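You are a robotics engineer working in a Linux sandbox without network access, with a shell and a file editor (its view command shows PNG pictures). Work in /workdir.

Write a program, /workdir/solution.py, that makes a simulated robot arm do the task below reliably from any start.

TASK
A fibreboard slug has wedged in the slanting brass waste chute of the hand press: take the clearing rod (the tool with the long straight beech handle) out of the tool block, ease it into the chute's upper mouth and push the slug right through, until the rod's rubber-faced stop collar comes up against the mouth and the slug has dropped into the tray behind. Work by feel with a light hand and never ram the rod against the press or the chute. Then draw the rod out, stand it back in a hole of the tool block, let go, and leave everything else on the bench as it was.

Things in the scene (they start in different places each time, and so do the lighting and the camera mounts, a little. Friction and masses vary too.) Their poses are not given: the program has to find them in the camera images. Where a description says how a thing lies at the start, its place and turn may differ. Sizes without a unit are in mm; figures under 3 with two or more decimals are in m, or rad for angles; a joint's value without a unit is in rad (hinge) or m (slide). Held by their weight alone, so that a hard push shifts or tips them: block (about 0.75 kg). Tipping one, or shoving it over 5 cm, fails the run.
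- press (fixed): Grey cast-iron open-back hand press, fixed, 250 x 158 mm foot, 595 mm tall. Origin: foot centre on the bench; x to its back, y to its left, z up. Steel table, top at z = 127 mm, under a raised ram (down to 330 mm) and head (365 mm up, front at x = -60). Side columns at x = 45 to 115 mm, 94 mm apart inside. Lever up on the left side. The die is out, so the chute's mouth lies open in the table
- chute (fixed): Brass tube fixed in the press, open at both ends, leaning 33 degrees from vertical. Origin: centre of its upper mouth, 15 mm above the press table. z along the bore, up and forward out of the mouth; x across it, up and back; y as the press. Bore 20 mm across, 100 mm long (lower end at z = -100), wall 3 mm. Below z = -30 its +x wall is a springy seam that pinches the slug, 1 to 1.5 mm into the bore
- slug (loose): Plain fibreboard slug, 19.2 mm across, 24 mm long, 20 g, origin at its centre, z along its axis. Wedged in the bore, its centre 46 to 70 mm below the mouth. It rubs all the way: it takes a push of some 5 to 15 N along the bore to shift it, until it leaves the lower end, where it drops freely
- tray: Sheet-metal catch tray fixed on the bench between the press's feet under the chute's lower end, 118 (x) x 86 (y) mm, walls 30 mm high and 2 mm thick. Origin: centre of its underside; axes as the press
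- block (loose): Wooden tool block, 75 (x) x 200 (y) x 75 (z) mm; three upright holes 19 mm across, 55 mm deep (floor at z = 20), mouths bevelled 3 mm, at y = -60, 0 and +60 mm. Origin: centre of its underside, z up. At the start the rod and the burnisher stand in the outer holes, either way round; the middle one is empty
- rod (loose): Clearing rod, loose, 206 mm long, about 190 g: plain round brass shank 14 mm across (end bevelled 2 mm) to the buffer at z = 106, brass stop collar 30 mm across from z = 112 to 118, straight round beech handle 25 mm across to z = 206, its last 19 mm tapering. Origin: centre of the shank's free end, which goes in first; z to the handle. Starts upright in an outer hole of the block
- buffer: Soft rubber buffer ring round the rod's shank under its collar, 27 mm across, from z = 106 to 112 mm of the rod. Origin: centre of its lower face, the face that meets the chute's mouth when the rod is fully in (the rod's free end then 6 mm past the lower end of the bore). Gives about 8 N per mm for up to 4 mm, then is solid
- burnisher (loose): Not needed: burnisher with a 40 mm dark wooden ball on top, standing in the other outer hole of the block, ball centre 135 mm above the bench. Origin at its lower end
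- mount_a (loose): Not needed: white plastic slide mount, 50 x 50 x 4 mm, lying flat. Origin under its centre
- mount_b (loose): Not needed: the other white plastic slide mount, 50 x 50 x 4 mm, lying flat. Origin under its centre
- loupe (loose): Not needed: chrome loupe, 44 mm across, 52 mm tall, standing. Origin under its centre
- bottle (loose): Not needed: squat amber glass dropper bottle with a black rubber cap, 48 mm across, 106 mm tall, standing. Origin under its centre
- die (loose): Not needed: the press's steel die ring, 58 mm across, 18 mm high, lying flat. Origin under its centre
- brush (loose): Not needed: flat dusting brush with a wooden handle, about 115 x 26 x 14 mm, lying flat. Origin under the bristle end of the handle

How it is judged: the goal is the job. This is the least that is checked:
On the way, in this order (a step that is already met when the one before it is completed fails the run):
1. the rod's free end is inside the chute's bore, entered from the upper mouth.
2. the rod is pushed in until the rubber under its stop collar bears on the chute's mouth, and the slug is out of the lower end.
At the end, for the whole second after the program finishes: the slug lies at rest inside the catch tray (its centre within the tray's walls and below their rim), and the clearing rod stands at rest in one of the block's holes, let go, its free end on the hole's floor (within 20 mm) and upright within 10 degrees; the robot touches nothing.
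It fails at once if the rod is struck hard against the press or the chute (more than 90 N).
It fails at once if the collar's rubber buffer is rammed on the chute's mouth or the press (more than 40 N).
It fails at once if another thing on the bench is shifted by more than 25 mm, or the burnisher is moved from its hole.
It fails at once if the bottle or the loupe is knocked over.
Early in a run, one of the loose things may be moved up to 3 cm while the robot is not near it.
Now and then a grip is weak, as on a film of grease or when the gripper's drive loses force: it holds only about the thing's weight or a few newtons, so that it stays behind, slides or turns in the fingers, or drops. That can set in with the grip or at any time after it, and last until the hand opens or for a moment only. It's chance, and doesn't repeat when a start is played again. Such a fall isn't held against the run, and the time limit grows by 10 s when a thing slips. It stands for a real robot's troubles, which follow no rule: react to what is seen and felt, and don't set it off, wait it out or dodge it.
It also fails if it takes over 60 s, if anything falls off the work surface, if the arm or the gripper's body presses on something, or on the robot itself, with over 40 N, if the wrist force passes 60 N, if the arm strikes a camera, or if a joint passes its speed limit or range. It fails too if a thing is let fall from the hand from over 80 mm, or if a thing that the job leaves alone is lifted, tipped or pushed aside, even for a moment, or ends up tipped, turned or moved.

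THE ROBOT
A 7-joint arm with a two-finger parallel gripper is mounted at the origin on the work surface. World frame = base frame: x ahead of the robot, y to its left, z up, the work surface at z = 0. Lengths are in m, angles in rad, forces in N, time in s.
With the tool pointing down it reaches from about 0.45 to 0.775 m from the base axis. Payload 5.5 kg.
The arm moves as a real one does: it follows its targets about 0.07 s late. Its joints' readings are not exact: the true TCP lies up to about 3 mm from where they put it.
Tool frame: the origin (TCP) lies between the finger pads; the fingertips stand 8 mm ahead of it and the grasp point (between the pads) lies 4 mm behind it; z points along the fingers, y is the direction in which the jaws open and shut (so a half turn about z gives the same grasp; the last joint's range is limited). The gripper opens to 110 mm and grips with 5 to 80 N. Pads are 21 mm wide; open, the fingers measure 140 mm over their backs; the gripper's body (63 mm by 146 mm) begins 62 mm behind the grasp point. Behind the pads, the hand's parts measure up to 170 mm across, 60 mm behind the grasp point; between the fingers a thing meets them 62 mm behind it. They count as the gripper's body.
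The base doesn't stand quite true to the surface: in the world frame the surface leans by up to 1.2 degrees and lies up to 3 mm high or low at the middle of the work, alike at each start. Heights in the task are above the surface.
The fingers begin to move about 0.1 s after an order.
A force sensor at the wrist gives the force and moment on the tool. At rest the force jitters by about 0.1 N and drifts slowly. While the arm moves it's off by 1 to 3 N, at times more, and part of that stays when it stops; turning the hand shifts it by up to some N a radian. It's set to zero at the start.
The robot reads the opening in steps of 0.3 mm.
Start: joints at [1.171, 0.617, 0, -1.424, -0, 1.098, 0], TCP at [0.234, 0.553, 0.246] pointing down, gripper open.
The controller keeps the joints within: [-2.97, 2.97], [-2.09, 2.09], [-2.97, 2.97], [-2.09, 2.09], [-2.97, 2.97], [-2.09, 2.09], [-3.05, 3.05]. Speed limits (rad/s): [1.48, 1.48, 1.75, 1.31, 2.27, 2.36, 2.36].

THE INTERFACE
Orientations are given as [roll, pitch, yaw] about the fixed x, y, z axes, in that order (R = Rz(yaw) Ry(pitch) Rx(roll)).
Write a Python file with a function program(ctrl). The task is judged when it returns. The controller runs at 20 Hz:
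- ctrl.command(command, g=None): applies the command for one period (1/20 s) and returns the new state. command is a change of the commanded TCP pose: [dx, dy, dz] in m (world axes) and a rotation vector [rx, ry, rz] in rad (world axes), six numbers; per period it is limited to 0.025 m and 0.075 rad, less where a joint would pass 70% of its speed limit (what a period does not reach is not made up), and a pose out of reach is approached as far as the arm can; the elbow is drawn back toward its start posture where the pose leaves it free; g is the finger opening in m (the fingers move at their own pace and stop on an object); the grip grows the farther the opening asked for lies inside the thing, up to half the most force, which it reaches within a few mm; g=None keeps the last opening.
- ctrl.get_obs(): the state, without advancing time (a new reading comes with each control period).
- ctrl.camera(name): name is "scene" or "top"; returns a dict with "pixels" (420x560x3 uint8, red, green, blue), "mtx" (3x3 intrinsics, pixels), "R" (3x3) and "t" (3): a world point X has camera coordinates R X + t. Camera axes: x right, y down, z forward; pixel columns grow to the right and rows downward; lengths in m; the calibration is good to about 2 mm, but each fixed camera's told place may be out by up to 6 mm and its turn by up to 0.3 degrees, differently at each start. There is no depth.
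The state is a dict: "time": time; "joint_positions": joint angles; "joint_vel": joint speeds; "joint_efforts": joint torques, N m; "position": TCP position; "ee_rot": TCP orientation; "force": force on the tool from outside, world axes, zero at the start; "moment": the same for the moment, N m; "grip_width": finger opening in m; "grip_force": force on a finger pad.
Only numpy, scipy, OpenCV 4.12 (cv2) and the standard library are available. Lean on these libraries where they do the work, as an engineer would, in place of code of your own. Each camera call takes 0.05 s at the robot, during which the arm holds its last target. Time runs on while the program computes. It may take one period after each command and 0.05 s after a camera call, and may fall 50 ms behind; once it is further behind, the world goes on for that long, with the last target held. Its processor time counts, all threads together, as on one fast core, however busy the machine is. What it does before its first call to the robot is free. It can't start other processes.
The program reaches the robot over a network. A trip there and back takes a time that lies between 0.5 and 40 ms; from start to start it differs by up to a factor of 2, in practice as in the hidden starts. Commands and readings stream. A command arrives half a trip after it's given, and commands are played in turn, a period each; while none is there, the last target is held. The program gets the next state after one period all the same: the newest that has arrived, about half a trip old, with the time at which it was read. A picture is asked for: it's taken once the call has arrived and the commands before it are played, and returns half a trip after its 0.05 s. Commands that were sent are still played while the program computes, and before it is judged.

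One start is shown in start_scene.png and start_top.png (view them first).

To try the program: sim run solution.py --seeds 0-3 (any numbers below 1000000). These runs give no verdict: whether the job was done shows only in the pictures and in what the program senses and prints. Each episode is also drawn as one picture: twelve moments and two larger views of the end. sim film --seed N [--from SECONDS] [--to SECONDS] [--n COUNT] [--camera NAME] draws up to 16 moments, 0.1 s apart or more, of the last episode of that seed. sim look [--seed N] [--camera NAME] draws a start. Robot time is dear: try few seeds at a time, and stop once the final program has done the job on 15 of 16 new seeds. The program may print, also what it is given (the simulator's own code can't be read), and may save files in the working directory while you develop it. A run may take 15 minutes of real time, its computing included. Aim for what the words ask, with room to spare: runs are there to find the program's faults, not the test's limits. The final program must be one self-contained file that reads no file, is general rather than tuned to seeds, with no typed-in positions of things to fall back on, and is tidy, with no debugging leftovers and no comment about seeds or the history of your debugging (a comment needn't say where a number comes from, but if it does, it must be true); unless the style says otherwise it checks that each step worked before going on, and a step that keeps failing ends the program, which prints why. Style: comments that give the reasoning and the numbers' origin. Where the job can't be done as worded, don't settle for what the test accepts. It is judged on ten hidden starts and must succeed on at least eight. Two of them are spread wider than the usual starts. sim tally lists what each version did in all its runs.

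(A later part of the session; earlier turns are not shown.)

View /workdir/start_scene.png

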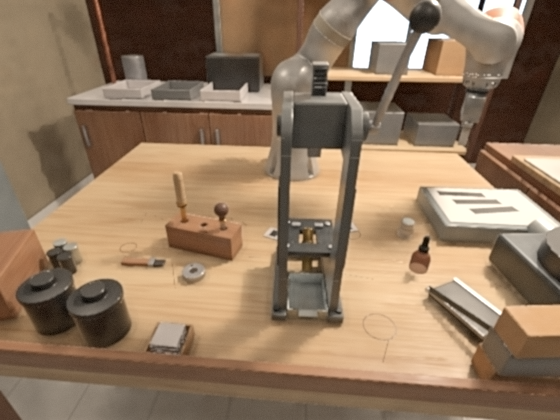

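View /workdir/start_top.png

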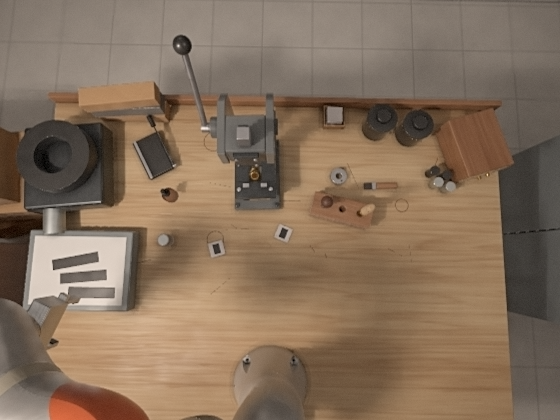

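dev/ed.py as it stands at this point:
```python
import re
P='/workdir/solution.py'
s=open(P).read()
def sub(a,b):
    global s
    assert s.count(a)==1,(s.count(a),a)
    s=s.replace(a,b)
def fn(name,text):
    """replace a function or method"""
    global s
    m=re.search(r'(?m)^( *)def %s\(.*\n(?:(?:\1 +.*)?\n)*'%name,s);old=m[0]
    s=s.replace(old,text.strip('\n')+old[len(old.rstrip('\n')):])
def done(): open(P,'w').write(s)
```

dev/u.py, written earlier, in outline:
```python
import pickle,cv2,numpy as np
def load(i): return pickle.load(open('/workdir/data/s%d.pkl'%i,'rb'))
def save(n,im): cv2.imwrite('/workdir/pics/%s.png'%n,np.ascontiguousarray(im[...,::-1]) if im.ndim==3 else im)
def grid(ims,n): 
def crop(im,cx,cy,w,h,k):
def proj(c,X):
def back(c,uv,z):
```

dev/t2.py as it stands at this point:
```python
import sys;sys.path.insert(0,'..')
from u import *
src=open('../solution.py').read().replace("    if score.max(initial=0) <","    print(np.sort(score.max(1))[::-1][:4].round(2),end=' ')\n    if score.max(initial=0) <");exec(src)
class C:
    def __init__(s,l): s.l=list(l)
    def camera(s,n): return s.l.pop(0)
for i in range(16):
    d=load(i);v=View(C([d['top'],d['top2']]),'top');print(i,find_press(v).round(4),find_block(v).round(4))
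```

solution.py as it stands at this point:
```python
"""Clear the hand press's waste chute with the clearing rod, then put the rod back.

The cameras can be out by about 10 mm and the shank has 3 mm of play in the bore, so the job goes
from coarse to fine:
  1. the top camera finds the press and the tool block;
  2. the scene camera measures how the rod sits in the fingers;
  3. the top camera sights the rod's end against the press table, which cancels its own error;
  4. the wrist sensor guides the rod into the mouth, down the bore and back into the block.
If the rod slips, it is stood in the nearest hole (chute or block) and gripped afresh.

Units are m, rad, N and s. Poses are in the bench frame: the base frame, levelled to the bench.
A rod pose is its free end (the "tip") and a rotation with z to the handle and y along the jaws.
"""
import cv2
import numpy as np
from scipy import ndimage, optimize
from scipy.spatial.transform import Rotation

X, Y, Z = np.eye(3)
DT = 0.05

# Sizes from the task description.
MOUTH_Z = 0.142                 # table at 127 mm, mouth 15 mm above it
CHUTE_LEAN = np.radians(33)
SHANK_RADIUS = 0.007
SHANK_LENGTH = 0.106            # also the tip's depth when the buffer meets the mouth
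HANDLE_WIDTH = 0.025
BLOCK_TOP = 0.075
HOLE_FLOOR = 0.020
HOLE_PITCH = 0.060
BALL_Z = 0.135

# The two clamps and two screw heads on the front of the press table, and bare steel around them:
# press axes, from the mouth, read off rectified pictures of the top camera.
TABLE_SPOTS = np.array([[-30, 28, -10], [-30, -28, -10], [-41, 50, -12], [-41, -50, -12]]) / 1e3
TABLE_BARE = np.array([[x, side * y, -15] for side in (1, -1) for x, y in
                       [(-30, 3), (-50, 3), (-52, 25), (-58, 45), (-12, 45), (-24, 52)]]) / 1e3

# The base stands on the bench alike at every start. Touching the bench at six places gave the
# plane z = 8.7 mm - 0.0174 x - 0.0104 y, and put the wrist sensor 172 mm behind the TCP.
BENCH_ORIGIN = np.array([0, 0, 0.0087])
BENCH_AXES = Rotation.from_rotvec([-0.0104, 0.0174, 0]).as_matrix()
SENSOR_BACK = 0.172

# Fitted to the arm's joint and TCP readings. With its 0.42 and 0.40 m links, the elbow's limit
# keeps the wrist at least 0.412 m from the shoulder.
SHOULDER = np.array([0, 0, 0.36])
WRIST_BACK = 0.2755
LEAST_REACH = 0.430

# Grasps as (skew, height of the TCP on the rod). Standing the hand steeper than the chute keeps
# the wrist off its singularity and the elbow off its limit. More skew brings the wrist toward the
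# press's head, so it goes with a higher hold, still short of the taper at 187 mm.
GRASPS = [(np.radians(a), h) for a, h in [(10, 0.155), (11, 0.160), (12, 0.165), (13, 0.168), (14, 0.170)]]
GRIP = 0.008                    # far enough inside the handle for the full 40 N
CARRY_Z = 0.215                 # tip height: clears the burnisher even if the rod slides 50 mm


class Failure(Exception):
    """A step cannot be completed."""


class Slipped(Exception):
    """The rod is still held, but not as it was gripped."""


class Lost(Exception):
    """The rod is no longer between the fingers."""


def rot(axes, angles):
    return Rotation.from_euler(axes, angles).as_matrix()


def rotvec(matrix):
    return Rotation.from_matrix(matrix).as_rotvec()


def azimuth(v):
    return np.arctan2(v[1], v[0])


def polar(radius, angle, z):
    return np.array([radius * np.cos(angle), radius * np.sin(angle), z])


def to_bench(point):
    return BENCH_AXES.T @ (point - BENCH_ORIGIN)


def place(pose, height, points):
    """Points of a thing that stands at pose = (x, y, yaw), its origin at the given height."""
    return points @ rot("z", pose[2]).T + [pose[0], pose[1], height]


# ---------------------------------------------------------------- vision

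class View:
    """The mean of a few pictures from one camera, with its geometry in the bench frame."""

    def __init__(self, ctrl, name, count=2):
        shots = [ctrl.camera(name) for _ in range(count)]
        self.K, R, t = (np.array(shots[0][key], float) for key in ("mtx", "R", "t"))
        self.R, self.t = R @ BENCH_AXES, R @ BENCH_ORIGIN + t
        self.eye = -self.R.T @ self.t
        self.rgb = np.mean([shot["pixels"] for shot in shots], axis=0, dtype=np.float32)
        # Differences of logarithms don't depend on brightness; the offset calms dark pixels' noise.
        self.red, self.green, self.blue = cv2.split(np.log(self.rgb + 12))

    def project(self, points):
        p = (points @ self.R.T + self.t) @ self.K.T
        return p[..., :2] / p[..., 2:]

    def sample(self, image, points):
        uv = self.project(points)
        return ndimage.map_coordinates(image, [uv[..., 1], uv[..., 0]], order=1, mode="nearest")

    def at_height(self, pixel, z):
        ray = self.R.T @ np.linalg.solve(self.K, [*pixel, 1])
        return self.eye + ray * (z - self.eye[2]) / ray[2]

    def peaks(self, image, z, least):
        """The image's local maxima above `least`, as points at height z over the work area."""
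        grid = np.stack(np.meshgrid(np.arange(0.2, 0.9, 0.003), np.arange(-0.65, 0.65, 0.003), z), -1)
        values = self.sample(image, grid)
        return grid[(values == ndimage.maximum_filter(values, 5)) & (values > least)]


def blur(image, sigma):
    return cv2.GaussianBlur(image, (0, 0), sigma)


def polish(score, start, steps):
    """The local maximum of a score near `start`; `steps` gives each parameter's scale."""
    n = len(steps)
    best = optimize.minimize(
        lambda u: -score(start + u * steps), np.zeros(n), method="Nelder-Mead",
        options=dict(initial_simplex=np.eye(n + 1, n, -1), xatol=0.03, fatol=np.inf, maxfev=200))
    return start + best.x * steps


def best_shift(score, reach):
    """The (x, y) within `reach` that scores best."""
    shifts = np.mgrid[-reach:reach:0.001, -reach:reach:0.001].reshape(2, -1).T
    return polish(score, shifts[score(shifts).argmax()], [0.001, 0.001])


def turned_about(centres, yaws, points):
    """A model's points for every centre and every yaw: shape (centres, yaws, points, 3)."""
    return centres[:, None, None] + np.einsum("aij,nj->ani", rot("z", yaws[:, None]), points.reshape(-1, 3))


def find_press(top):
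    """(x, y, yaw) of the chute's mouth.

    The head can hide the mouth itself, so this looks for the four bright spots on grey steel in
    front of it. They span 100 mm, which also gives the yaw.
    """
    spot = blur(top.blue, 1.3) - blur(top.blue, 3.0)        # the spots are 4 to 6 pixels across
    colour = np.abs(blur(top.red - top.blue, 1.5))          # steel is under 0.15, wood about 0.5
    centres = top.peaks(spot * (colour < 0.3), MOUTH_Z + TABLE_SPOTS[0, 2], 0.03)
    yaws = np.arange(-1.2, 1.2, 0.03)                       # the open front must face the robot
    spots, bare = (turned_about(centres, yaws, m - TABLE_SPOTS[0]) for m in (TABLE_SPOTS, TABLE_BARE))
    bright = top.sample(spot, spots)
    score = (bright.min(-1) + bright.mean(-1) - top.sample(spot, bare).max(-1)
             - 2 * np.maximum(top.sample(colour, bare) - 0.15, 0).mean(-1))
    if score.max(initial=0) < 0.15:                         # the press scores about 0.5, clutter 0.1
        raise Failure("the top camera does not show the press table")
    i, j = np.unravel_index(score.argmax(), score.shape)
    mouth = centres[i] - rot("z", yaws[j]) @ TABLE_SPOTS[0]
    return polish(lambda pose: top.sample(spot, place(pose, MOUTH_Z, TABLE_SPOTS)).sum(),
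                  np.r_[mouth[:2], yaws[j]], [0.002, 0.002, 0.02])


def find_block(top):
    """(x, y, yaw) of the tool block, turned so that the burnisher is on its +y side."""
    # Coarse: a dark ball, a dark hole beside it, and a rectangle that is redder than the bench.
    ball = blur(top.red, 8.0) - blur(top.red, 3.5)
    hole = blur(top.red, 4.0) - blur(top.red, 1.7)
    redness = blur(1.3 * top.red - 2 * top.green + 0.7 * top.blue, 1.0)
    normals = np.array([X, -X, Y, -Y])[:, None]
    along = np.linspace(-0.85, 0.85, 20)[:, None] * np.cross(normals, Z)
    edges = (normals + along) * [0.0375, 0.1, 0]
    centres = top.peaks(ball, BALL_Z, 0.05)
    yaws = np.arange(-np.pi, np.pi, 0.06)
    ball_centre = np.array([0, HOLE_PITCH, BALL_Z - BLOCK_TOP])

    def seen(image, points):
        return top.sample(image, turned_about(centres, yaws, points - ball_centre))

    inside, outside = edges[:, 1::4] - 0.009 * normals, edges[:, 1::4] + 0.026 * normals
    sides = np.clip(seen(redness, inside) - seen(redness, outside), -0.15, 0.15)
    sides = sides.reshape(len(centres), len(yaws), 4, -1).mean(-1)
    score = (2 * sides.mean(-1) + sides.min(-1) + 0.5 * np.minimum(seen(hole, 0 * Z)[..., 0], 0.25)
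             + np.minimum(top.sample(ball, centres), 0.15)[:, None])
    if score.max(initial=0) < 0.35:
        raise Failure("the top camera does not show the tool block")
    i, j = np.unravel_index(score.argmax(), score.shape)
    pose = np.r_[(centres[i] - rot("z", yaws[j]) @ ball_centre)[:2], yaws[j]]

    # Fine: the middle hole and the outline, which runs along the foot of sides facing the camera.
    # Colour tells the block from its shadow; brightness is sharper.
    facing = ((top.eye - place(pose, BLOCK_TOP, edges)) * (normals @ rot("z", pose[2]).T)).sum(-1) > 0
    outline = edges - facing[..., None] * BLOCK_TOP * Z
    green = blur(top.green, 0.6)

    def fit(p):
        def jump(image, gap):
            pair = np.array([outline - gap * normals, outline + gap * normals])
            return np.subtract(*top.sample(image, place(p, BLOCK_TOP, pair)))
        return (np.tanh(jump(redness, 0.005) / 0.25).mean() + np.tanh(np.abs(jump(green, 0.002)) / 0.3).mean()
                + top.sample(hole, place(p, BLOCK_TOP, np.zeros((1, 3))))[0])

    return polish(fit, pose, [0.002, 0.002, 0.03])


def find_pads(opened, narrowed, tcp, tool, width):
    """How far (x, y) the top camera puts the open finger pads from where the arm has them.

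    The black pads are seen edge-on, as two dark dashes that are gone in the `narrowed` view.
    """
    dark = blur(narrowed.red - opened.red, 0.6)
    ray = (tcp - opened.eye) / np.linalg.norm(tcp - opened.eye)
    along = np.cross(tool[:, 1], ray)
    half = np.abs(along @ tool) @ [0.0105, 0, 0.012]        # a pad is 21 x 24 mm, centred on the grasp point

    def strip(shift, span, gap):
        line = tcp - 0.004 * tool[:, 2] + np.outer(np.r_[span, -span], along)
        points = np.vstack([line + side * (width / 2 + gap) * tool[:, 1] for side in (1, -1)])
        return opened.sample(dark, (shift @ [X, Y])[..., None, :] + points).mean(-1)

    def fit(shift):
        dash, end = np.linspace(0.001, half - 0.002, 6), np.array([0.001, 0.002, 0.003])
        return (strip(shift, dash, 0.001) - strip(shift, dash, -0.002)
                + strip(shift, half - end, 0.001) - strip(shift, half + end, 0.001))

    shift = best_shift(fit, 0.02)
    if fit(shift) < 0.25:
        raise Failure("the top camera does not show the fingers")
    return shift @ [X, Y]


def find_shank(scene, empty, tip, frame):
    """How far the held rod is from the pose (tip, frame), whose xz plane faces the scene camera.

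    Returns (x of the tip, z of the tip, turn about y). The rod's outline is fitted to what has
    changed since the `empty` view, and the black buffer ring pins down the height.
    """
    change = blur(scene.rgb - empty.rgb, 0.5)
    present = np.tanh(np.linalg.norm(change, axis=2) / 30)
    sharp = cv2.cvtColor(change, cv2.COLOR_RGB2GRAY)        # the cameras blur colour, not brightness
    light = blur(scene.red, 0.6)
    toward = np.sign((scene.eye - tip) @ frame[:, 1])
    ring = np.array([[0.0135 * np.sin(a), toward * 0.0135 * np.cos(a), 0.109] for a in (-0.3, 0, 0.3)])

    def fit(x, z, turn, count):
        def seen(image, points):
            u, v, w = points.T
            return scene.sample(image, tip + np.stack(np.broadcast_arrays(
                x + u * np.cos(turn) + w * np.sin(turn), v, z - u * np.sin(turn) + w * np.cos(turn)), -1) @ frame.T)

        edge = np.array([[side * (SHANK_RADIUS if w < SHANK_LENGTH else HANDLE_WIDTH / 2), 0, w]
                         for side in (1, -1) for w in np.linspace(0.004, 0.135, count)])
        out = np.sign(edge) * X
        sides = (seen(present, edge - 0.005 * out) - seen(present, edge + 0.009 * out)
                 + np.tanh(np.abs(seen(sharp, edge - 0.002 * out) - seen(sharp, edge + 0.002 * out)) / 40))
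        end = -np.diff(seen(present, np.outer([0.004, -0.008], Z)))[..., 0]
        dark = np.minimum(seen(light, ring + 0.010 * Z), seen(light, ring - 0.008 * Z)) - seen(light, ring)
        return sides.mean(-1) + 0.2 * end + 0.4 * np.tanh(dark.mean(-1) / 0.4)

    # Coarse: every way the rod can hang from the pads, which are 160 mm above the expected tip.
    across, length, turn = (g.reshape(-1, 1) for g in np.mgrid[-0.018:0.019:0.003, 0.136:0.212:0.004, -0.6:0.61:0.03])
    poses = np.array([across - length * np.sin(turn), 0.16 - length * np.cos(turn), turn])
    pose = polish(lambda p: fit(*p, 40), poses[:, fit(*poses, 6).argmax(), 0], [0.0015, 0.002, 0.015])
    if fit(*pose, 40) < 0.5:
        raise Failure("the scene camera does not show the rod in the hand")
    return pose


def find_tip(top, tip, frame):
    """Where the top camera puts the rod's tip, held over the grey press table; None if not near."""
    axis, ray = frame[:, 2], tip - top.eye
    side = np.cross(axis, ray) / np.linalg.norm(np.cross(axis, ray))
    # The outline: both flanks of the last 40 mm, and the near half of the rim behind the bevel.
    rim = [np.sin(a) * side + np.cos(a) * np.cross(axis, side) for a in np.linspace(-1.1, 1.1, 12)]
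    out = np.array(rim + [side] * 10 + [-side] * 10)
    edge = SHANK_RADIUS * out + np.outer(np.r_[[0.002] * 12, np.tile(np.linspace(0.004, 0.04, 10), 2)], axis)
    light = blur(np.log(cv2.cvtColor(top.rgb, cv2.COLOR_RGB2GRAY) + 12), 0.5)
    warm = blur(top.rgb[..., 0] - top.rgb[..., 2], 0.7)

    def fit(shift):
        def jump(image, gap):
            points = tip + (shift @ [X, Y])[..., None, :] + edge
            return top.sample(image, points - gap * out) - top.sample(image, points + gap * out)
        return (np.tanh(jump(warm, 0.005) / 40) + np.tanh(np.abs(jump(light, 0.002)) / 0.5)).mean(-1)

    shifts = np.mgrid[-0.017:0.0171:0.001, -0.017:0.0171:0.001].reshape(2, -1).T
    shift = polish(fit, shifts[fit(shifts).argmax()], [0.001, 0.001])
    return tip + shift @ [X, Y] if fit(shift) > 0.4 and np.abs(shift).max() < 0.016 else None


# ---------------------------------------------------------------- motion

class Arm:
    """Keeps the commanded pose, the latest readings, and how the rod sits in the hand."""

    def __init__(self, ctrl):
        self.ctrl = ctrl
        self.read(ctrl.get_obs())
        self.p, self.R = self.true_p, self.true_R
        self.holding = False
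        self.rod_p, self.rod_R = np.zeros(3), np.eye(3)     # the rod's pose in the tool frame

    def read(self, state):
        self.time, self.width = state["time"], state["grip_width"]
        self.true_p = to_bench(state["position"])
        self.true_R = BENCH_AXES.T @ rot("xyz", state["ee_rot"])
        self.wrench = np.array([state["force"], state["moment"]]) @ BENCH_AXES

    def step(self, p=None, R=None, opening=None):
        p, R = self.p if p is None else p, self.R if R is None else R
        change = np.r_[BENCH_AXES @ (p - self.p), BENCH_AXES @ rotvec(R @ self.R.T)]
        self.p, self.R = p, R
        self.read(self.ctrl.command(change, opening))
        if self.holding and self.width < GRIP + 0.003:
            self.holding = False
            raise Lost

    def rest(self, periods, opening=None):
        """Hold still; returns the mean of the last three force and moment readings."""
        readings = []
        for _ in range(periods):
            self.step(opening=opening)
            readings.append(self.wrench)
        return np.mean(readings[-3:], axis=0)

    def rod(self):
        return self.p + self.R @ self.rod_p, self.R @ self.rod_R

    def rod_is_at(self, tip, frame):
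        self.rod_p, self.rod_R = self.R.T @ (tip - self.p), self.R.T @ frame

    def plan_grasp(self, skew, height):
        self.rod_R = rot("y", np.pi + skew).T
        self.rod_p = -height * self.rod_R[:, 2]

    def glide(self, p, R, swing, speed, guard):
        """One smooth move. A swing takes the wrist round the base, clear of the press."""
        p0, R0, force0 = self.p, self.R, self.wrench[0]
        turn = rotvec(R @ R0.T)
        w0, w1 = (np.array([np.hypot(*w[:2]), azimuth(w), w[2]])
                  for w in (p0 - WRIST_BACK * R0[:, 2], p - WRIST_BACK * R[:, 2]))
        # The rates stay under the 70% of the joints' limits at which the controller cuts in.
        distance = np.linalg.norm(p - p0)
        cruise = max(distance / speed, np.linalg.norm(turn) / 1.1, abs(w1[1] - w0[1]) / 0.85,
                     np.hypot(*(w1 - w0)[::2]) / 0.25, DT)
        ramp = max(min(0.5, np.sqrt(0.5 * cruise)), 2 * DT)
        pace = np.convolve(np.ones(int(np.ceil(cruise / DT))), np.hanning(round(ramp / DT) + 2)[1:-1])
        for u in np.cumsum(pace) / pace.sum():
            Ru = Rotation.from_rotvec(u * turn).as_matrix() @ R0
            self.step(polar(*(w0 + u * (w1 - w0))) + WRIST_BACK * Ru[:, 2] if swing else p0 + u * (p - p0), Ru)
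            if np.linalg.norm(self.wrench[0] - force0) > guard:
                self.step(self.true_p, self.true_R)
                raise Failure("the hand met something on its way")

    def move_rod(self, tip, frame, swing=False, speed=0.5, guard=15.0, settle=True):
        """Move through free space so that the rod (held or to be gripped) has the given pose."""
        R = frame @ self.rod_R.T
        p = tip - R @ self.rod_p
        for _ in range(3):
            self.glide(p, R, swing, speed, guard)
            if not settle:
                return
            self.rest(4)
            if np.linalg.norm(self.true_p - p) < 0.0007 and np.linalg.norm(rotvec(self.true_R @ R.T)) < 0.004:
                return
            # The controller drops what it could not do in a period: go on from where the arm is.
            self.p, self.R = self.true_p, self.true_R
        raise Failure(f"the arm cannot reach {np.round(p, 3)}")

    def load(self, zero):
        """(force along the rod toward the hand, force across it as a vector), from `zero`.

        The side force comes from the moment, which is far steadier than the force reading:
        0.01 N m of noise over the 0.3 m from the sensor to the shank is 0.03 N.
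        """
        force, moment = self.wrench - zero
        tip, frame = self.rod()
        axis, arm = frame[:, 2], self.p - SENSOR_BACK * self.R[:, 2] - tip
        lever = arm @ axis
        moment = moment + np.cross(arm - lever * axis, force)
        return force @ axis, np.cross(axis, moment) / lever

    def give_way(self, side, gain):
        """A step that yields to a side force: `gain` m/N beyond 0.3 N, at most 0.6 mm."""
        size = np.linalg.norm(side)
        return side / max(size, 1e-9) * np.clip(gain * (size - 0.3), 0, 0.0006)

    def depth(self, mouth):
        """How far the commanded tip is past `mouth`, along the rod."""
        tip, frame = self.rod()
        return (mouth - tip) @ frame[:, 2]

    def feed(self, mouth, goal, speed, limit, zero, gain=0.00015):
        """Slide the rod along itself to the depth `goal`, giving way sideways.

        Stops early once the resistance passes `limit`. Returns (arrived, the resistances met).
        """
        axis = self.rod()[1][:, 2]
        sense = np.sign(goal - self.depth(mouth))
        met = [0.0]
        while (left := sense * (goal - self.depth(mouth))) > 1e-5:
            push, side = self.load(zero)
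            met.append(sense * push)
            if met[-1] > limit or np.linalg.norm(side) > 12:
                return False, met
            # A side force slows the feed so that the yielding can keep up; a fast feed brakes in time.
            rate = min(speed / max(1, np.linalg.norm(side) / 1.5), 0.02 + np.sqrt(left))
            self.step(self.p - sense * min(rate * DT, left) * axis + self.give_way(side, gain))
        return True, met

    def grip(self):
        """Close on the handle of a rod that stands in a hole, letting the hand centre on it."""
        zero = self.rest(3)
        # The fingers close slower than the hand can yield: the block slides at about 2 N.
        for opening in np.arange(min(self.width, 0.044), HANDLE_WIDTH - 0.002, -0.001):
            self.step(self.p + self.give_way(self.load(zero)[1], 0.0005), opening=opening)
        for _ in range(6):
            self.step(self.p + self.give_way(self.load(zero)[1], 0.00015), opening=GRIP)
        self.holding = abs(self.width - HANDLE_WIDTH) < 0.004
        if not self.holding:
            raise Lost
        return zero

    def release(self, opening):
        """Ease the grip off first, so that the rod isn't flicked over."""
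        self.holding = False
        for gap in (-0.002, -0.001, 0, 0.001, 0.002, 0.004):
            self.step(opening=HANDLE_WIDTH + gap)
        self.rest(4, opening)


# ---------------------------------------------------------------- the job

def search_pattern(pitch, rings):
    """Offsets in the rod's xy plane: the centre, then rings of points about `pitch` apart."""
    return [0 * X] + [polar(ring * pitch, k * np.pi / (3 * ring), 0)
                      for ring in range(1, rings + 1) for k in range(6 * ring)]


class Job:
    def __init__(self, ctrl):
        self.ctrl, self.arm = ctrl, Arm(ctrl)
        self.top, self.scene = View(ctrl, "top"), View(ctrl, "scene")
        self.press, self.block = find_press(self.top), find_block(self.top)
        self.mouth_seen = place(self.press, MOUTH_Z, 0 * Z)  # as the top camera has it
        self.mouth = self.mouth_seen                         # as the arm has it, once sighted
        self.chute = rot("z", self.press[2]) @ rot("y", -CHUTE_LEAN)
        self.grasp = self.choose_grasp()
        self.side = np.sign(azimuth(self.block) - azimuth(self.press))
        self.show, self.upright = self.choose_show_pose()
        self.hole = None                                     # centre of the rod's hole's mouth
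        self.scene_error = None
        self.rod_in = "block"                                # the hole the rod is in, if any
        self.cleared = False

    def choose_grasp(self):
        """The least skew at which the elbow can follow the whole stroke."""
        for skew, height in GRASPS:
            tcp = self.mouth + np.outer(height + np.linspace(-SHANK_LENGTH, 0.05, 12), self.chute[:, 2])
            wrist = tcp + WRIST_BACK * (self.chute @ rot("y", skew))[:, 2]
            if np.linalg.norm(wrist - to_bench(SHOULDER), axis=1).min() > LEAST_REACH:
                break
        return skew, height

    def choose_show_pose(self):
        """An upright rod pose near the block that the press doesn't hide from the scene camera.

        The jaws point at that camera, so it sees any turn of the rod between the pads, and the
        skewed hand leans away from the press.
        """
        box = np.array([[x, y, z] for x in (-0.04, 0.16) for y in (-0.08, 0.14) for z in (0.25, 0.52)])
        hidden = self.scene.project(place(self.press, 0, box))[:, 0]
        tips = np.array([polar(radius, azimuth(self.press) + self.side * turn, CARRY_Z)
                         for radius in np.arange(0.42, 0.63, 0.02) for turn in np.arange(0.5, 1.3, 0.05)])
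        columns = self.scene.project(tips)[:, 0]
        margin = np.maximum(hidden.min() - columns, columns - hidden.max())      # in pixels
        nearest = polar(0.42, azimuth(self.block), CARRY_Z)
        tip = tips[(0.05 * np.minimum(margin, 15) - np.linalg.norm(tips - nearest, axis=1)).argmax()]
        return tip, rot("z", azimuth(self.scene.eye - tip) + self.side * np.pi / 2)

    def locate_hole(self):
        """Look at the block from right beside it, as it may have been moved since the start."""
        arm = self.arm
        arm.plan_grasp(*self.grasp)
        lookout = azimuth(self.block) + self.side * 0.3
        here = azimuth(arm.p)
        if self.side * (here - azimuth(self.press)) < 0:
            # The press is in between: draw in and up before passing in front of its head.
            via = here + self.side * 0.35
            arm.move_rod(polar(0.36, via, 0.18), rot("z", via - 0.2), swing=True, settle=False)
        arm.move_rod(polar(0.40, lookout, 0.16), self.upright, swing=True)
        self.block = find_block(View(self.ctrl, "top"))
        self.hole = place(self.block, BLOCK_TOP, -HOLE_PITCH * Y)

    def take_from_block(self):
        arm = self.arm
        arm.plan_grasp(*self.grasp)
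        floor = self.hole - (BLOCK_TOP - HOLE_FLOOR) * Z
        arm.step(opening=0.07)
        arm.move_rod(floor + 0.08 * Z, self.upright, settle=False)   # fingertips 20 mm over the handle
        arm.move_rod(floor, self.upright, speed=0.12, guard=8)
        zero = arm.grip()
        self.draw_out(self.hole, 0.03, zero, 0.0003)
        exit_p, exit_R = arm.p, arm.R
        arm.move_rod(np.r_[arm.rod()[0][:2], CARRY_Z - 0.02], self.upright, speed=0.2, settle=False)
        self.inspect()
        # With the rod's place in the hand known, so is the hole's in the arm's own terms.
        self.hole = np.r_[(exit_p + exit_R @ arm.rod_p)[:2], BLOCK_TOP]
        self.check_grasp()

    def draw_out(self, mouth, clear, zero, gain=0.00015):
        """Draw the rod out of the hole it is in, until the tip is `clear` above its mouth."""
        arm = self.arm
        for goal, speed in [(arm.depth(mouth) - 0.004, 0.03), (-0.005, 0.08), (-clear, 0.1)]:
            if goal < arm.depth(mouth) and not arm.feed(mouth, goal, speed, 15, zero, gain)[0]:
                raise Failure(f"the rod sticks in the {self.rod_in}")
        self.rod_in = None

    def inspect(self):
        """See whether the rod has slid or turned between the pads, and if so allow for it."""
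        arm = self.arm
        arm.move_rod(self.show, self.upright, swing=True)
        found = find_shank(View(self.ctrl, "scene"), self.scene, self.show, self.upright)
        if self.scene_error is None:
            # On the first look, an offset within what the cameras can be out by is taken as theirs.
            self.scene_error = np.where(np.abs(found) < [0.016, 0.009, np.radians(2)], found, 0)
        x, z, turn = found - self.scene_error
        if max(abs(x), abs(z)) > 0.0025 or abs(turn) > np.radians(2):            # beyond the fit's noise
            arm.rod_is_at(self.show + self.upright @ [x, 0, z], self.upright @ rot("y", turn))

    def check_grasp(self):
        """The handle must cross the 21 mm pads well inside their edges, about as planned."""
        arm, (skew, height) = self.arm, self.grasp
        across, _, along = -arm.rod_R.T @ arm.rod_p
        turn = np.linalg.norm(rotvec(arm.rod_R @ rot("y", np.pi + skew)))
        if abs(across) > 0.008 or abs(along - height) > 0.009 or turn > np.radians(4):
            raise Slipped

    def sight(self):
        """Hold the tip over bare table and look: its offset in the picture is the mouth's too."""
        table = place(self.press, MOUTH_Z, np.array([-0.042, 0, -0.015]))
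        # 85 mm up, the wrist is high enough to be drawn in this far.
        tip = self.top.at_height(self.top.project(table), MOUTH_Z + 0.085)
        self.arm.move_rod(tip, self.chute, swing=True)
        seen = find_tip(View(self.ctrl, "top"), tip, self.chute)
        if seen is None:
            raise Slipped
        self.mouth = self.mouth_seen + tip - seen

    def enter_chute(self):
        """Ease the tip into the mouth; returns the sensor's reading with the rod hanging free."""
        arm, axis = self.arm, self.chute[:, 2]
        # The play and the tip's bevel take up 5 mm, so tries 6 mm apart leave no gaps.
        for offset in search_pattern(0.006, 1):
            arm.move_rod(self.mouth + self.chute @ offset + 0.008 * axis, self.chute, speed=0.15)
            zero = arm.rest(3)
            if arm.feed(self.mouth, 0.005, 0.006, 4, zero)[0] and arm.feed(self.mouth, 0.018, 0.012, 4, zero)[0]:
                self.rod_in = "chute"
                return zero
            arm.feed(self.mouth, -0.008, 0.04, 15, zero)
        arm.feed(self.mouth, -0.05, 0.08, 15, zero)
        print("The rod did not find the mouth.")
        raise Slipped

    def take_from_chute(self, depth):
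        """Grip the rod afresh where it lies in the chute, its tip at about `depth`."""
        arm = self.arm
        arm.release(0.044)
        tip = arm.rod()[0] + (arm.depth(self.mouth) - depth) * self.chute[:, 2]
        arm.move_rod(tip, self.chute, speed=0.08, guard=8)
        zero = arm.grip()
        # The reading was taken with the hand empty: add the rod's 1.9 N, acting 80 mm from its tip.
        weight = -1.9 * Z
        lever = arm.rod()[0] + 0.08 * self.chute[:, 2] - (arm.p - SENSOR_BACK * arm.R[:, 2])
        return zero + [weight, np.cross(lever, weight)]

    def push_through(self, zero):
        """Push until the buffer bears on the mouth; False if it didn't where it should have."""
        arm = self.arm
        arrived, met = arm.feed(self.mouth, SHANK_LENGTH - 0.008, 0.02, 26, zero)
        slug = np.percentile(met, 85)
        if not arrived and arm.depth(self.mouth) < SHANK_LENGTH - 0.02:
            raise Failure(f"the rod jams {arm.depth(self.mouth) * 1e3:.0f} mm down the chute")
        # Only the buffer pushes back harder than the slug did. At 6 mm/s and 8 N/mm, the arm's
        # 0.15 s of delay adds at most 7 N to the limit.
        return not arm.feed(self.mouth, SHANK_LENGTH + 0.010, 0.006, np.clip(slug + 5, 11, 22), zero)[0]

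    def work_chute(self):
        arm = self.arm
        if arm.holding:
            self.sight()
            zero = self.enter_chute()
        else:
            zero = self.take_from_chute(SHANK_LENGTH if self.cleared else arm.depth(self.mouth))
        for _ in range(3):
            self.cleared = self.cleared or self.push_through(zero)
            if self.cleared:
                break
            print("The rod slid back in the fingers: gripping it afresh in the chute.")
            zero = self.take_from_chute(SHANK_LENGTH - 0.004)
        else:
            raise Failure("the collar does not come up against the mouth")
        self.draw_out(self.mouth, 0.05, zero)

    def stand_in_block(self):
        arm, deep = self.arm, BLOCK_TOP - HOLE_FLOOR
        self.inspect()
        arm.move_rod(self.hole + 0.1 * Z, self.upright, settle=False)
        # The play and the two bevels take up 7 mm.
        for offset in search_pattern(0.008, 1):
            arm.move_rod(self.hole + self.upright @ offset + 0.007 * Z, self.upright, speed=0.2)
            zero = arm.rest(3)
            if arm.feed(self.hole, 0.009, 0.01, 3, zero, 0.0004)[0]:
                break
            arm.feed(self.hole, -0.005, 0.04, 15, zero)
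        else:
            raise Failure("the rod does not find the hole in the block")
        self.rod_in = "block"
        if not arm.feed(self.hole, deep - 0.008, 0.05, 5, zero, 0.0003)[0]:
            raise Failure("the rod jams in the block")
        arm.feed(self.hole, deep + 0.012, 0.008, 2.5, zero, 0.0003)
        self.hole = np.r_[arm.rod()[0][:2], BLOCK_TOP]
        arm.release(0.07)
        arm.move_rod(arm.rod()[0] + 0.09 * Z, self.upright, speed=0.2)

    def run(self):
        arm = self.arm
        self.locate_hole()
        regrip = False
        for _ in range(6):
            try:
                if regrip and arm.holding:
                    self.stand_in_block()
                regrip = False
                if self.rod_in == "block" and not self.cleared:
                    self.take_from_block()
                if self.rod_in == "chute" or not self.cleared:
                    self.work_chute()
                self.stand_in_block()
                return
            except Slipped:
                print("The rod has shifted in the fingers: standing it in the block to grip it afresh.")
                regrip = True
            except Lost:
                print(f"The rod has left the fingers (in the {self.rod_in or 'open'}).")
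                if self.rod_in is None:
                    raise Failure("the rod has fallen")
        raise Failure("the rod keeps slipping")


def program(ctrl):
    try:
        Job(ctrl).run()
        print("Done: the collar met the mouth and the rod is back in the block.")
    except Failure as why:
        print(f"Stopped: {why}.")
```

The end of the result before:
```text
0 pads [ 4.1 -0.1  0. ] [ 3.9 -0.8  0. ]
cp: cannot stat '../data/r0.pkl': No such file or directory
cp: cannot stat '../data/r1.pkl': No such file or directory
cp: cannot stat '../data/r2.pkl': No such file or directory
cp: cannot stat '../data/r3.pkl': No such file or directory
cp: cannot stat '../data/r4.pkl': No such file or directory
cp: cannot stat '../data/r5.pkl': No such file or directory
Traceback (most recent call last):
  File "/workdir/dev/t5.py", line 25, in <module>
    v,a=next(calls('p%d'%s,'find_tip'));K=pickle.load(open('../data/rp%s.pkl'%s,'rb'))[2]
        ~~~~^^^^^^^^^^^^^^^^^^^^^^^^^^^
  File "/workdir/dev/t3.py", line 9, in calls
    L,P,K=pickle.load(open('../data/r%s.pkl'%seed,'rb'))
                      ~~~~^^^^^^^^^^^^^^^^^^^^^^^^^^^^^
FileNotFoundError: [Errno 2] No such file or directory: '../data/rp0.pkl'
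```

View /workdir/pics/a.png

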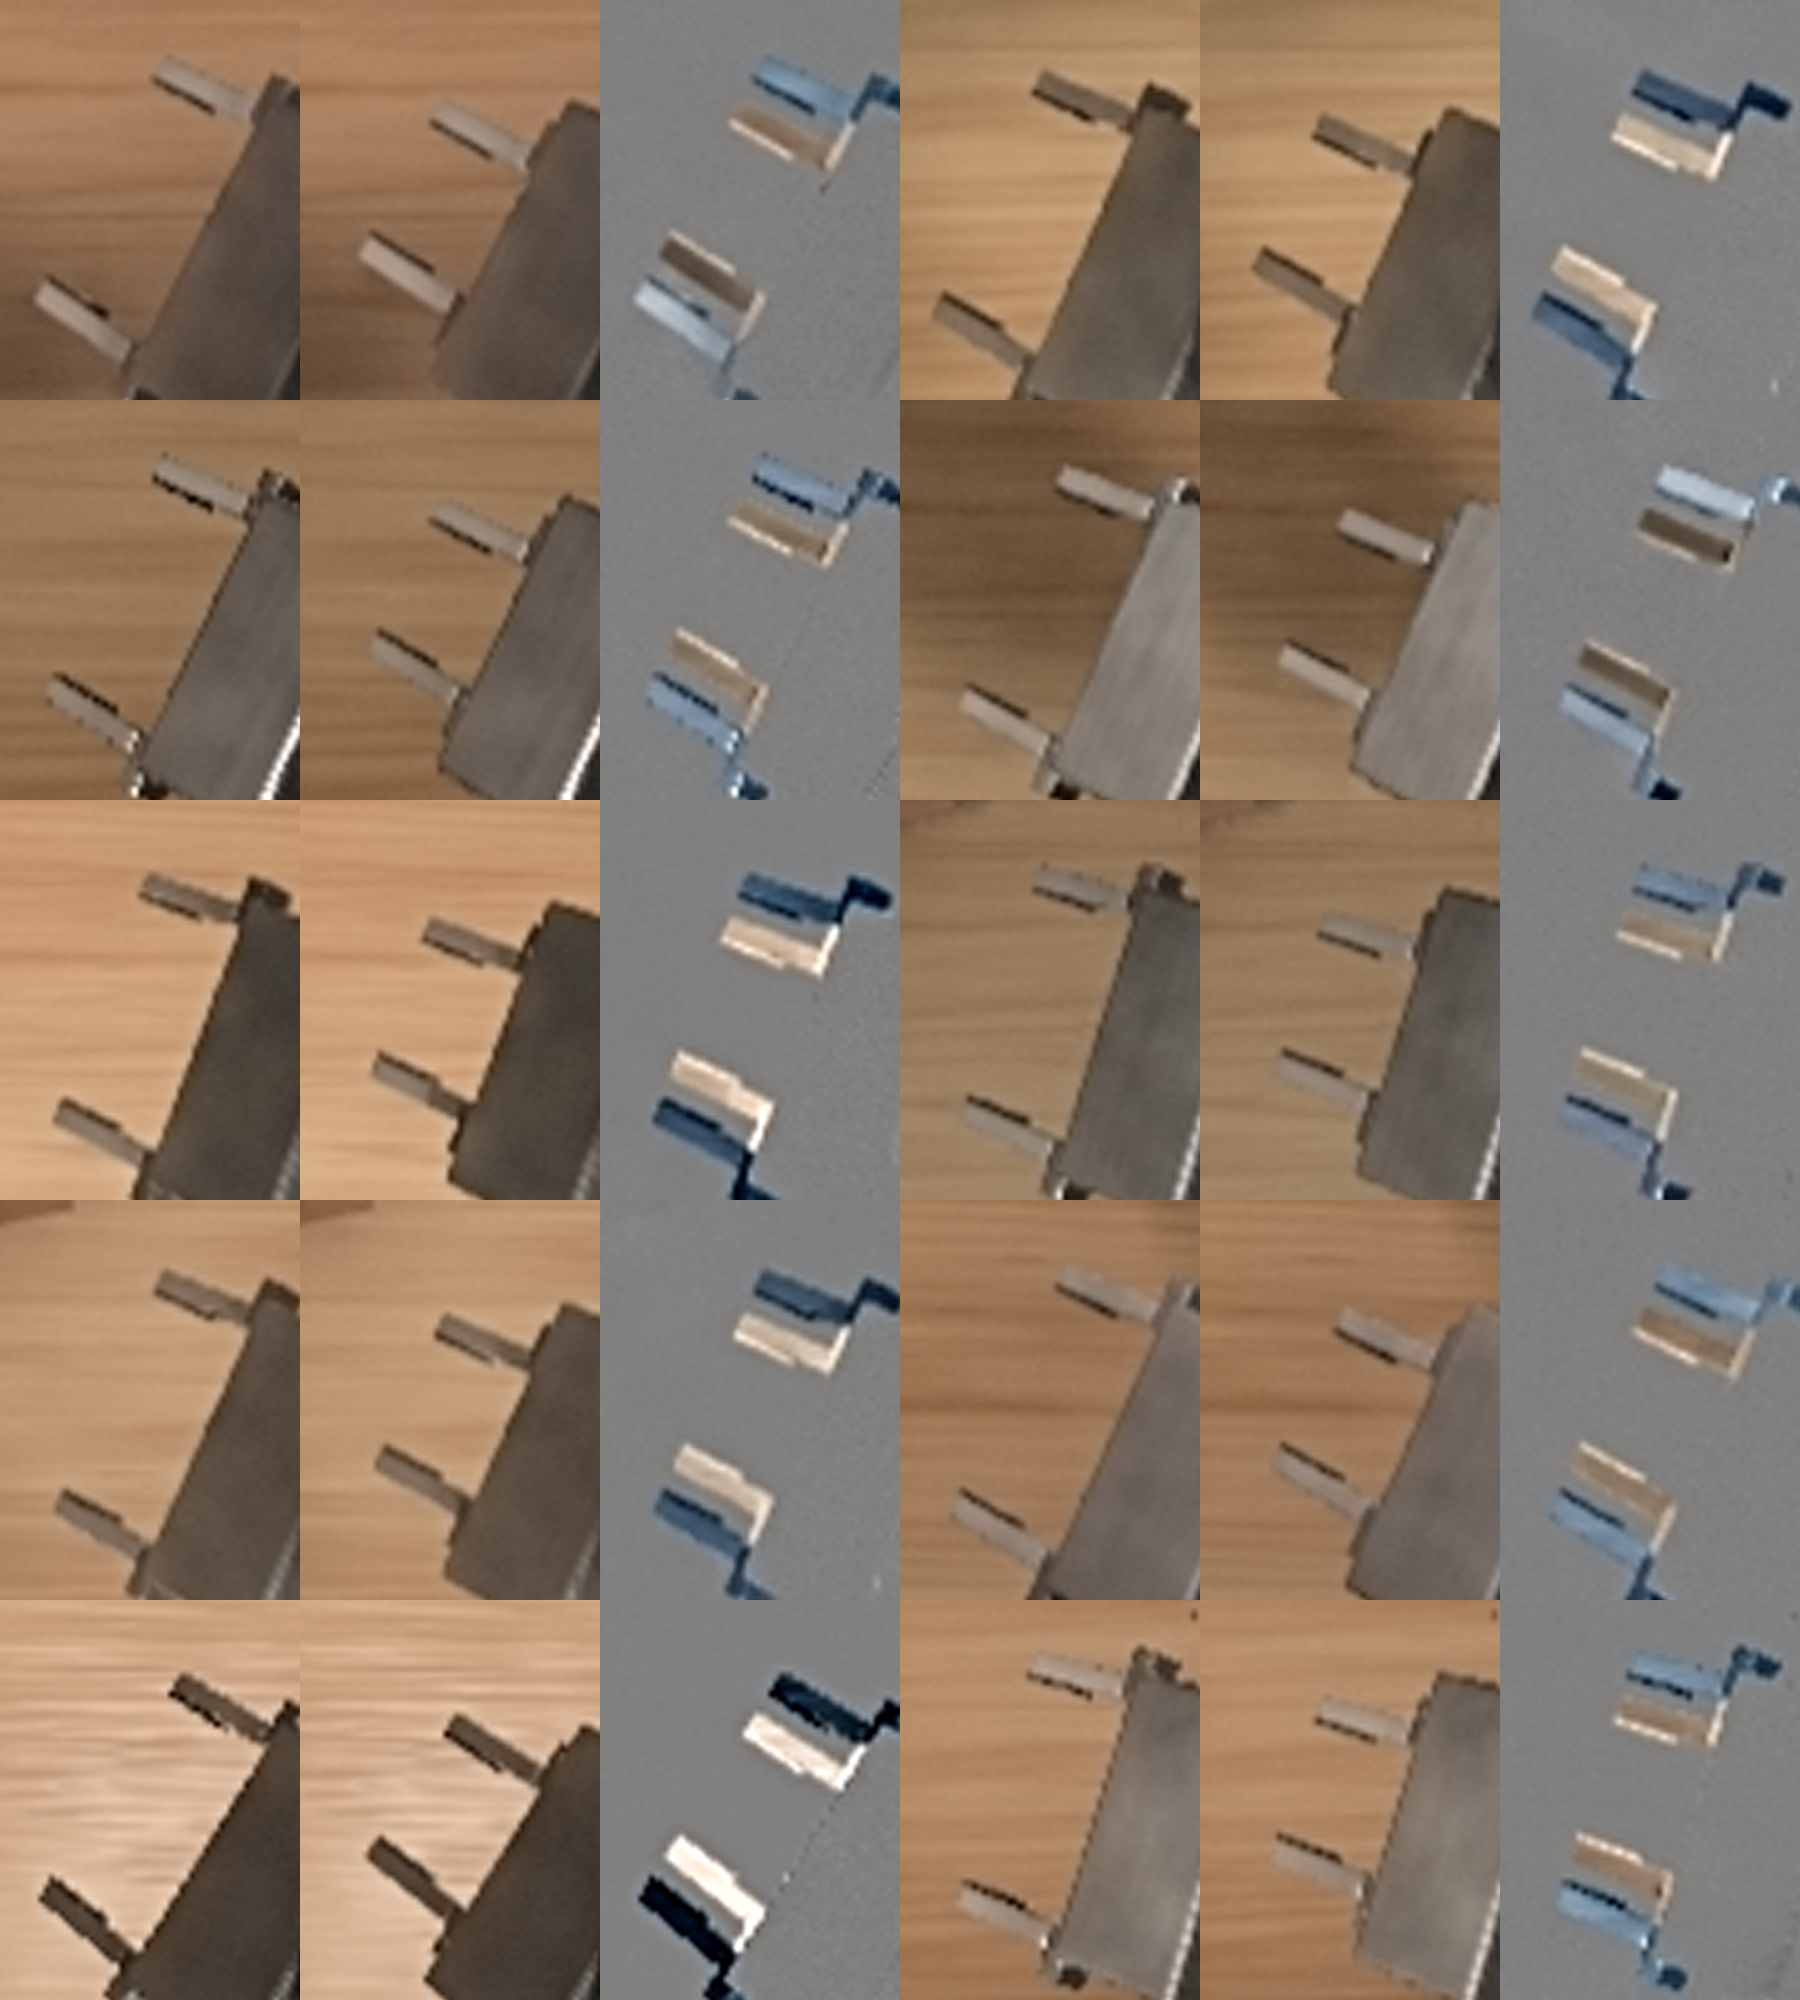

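```bash
cd /workdir/dev; sed -i 's/if s<6:/if 0:/; s/^save.*//' t5.py; python3 t5.py; python3 - <<'E'
from ed import *
fn('locate_hole','''
    def look_from_near(self):
        """Stop beside the block, calibrate the top camera on the fingers, and find the block again.

        The block may have been moved since the start, while the robot was far from it.
        """
        arm, (skew, height) = self.arm, self.grasp
        arm.plan_grasp(skew, height)
        # Draw in and up first, so as to pass well in front of the press's head.
        via = azimuth(arm.p) - 0.35
        arm.move_rod(polar(0.35, via, 0.18), rot("z", via - 0.2), swing=True, settle=False)
        # Leaning 50 degrees from the line of sight, the hand's body doesn't hide the fingers.
        tcp = polar(0.40, azimuth(self.block) + self.side * 0.3, 0.30)
        ray = tcp - self.top.eye
        frame = rot("z", azimuth(ray)) @ rot("y", np.radians(50) - np.arctan2(np.hypot(*ray[:2]), -ray[2]) - skew)
        arm.move_rod(tcp - height * frame[:, 2], frame, swing=True)
        opened, width = View(self.ctrl, "top"), arm.width
        arm.rest(6, 0.06)
        self.top = View(self.ctrl, "top")
        self.top_error = find_pads(opened, self.top, arm.p, arm.R, width)
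        self.block = find_block(self.top)
        self.hole = place(self.block, BLOCK_TOP, -HOLE_PITCH * Y) - self.top_error
''')
sub("self.locate_hole()","self.look_from_near()")
sub("""            self.step(polar(*(w0 + u * (w1 - w0))) + WRIST_BACK * Ru[:, 2] if swing else p0 + u * (p - p0), Ru)
""","""            late = u ** 2 if w1[0] > w0[0] else 1 - (1 - u) ** 2      # draw in early, reach out late
            wrist = polar(*(w0 + [late, u, u] * (w1 - w0)))
            self.step(wrist + WRIST_BACK * Ru[:, 2] if swing else p0 + u * (p - p0), Ru)
""")
sub("np.hypot(*(w1 - w0)[::2]) / 0.25","np.hypot((1 + swing) * (w1[0] - w0[0]), w1[2] - w0[2]) / 0.28")
sub("np.arange(0.42, 0.63, 0.02)","np.arange(0.37, 0.63, 0.02)")
sub("nearest = polar(0.42,","nearest = polar(0.37,")
sub("self.upright, settle=False)   # fingertips","self.upright)        # fingertips")
sub("guard=15.0","guard=20.0")
sub("speed=0.12, guard=8","speed=0.12, guard=10")
sub("""        self.hole = np.r_[arm.rod()[0][:2], BLOCK_TOP]
        arm.release""","""        arm.step(arm.true_p + 0.0002 * Z)                    # take the load off the floor again
        self.hole = np.r_[arm.rod()[0][:2], BLOCK_TOP]
        arm.release""")
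done()
E
cat > kin.py <<'E'
# offline clearance check of the planned paths (no simulator)
import sys
from u import *
G={};exec(open('../solution.py').read(),G);rot=G['rot'];Ro=G['Rotation'];B=G['BENCH_AXES']
D=[load(i) for i in range(16)]
class C:
    def __init__(s,d): s.d=d;s.p=np.array([.2335,.5527,.2455]);s.R=rot('xyz',[np.pi,0,-1.97]);s.w=.11;s.L=[];s.n=0
    def get_obs(s): return dict(time=len(s.L)*.05,position=s.p,ee_rot=Ro.from_matrix(s.R).as_euler('xyz'),force=np.zeros(3),moment=np.zeros(3),grip_width=s.w,grip_force=40,joint_positions=np.zeros(7))
    def camera(s,n): return s.d[n]
    def command(s,c,g=None):
        s.p=s.p+c[:3];s.R=Ro.from_rotvec(c[3:]).as_matrix()@s.R
        if g: s.w=max(g,.0245)
        f=sys._getframe();
        while type(f.f_locals.get('self')).__name__!='Job': f=f.f_back
        s.L.append((G['to_bench'](s.p),B.T@s.R,f.f_code.co_name));return s.get_obs()
G['find_pads']=lambda *a:np.zeros(3);G['find_shank']=lambda *a:np.zeros(3);G['find_tip']=lambda v,t,f:t
def pt(s,z): s.arm.feed(s.mouth,.112,.1,9,z);return True
G['Job'].push_through=pt
body=np.array([[x,y,z] for x in(-.032,0,.032) for y in np.linspace(-.073,.073,7) for z in(-.066,-.105,-.145)])
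def dist(P,lo,hi): return np.linalg.norm(np.maximum(0,np.maximum(lo-P,P-np.array(hi))),axis=-1)
def run(press,block,d):
    G['find_press']=lambda v:np.array(press);G['find_block']=lambda v:np.array(block);c=C(d)
    try: G['Job'](c).run()
    except G['Failure'] as e: pass
    out={}
    for p,R,tag in c.L:
        P=np.vstack([p+body@R.T,p-.2755*R[:,2],p-.19*R[:,2]]);P=(P-[*press[:2],0])@rot('z',press[2]);r=np.r_[np.zeros(len(body)),.08,.055]
        m=min((dist(P,lo,hi)-r).min() for lo,hi in[([-.03,-.072,.365],[.15,.072,.52]),([-.038,-.035,.365],[0,.035,.5]),([0,-.085,.4],[.08,.13,.75])])
        re=np.linalg.norm(p-.2755*R[:,2]-G['to_bench'](G['SHOULDER']))
        o=out.get(tag,(9,9));out[tag]=(min(o[0],m),min(o[1],re))
    return out,len(c.L)*.05
def show(press,block,d):
    o,T=run(press,block,d);print(np.round(press,2),np.round(block,2),' '.join('%s %d/%d'%(k[:7],v[0]*1e3,v[1]*1e3) for k,v in o.items()),round(T,1))
show([.584,-.08,-.26],[.417,-.34,-3.04],D[2]);show([.579,.017,.04],[.454,-.21,.36],D[3])
rg=np.random.default_rng(0)
for i in range(24):
    p=[rg.choice([.56,.58,.6,.71]),rg.uniform(-.12,.22),rg.uniform(-.4,.4)]
    show(p,[rg.uniform(.35,.55),rg.uniform(-.45,min(-.12,p[1]-.2)),rg.uniform(-.4,.4)+np.pi*rg.integers(2)],D[i%16])
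E
python3 kin.py
```

```text
0 pads [ 4.1 -0.1  0. ] [ 3.9 -0.8  0. ]
1 pads [-1.6  7.5  0. ] [-2.  7.  0.]
2 pads [ 5.2 -3.   0. ] [ 5.4 -2.   0. ]
[ 0.58 -0.08 -0.26] [ 0.42 -0.34 -3.04] look_fr 66/473 take_fr 111/508 draw_ou 6/436 inspect 47/436 sight 63/437 enter_c 46/436 work_ch 5/445 stand_i 111/549 35.0
[0.58 0.02 0.04] [ 0.45 -0.21  0.36] look_fr 63/479 take_fr 170/494 draw_ou 4/434 inspect 72/434 sight 97/438 enter_c 44/435 work_ch 3/442 stand_i 150/524 34.2
[ 0.71 -0.03 -0.37] [ 0.35 -0.27  3.47] look_fr 174/472 take_fr 264/451 draw_ou 6/451 inspect 36/517 sight 70/543 enter_c 46/543 work_ch 5/571 stand_i 264/449 34.6
[0.6  0.13 0.03] [ 0.54 -0.18  2.74] look_fr 92/469 take_fr 138/502 draw_ou 6/460 inspect 58/460 sight 86/455 enter_c 46/455 work_ch 5/470 stand_i 137/493 34.6
[ 0.58 -0.11  0.18] [ 0.39 -0.33  3.17] look_fr 60/473 take_fr 123/509 draw_ou 6/452 inspect 70/452 sight 94/453 enter_c 46/451 work_ch 5/459 stand_i 123/519 33.6
[ 0.56  0.02 -0.38] [ 0.37 -0.27  0.12] look_fr 30/472 take_fr 244/502 draw_ou 6/435 inspect 17/435 sight 35/440 enter_c 46/435 work_ch 5/438 stand_i 229/538 33.4
[0.58 0.01 0.4 ] [ 0.55 -0.27  3.26] look_fr 53/470 take_fr 106/504 draw_ou 6/446 inspect 70/446 sight 98/449 enter_c 46/446 work_ch 5/451 stand_i 104/517 35.0
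[ 0.71  0.01 -0.29] [ 0.49 -0.31  2.99] look_fr 175/472 take_fr 184/506 draw_ou 6/556 inspect 42/556 sight 76/541 enter_c 46/541 work_ch 5/569 stand_i 184/609 32.4
[0.58 0.18 0.35] [ 0.42 -0.26 -0.14] look_fr 109/470 take_fr 400/493 draw_ou 6/451 inspect 70/451 sight 100/449 enter_c 46/448 work_ch 5/462 stand_i 324/500 34.9
[ 0.6  -0.01 -0.09] [ 0.53 -0.39  3.24] look_fr 83/472 take_fr 203/510 draw_ou 6/444 inspect 67/444 sight 95/442 enter_c 46/442 work_ch 5/454 stand_i 197/555 34.2
[0.56 0.16 0.23] [ 0.4  -0.16 -0.35] look_fr 76/473 take_fr 290/483 draw_ou 5/434 inspect 65/434 sight 92/435 enter_c 45/434 work_ch 4/443 stand_i 230/481 33.6
[ 0.6  -0.07 -0.04] [ 0.51 -0.41 -0.36] look_fr 90/472 take_fr 265/507 draw_ou 6/446 inspect 70/446 sight 98/445 enter_c 46/445 work_ch 5/457 stand_i 260/646 34.6
[ 0.6  -0.05 -0.33] [ 0.47 -0.39  0.14] look_fr 75/472 take_fr 265/499 draw_ou 6/453 inspect 43/453 sight 63/455 enter_c 46/454 work_ch 5/462 stand_i 265/664 34.4
[ 0.71  0.2  -0.11] [ 0.37 -0.24  0.34] look_fr 207/471 take_fr 448/506 draw_ou 6/542 inspect 67/498 sight 96/501 enter_c 46/567 work_ch 5/602 stand_i 418/501 33.9
[ 0.58  0.2  -0.  ] [ 0.44 -0.25  0.4 ] look_fr 94/471 take_fr 387/501 draw_ou 6/474 inspect 37/474 sight 63/467 enter_c 46/467 work_ch 5/482 stand_i 320/499 34.5
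[0.6  0.04 0.21] [ 0.45 -0.3   3.37] look_fr 92/471 take_fr 182/497 draw_ou 6/447 inspect 70/447 sight 97/448 enter_c 46/447 work_ch 5/457 stand_i 182/501 34.2
[0.56 0.13 0.17] [ 0.54 -0.41  0.18] look_fr 68/481 take_fr 466/501 draw_ou 4/431 inspect 68/431 sight 95/435 enter_c 44/432 work_ch 3/439 stand_i 311/514 36.9
[ 0.71  0.21 -0.39] [ 0.52 -0.13  3.51] look_fr 192/468 take_fr 202/494 draw_ou 6/533 inspect 55/485 sight 79/487 enter_c 46/609 work_ch 5/636 stand_i 202/487 33.8
[0.58 0.21 0.31] [ 0.51 -0.29 -0.21] look_fr 115/471 take_fr 445/499 draw_ou 6/459 inspect 66/459 sight 100/453 enter_c 46/453 work_ch 5/470 stand_i 330/499 35.6
[ 0.71  0.19 -0.19] [ 0.46 -0.3   3.49] look_fr 201/472 take_fr 373/509 draw_ou 6/547 inspect 60/498 sight 89/500 enter_c 46/573 work_ch 5/607 stand_i 373/501 33.9
[0.6  0.13 0.09] [ 0.36 -0.21 -0.39] look_fr 101/472 take_fr 336/478 draw_ou 6/458 inspect 62/458 sight 91/454 enter_c 46/454 work_ch 5/469 stand_i 283/475 33.0
[0.56 0.05 0.34] [ 0.36 -0.19  2.79] look_fr 44/483 take_fr 133/459 draw_ou 3/433 inspect 73/433 sight 98/440 enter_c 43/434 work_ch 2/437 stand_i 133/456 33.0
[0.6  0.03 0.37] [ 0.46 -0.38 -0.21] look_fr 80/472 take_fr 355/509 draw_ou 6/459 inspect 70/459 sight 100/458 enter_c 46/457 work_ch 5/466 stand_i 288/504 35.8
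[ 0.56 -0.04 -0.3 ] [ 0.41 -0.33  3.18] look_fr 31/487 take_fr 122/508 draw_ou 3/431 inspect 38/431 sight 54/437 enter_c 43/431 work_ch 2/435 stand_i 122/549 33.1
[ 0.71  0.07 -0.17] [ 0.43 -0.19  3.24] look_fr 185/468 take_fr 200/482 draw_ou 6/485 inspect 70/511 sight 100/514 enter_c 46/541 work_ch 5/570 stand_i 200/482 32.6
[0.6  0.01 0.04] [ 0.47 -0.23  2.86] look_fr 85/471 take_fr 73/506 draw_ou 6/443 inspect 70/443 sight 99/441 enter_c 46/441 work_ch 5/454 stand_i 73/534 33.4
Traceback (most recent call last):
  File "/workdir/dev/t5.py", line 23, in <module>
    print(s,'pads',(find_pads(a,b,p,R,.1105)*1e3).round(1),(find_pads(b,a,p,R,.061)*1e3).round(1))
                                                            ~~~~~~~~~^^^^^^^^^^^^^^
  File "<string>", line 239, in find_pads
t3.Failure: the top camera does not show the fingers
```

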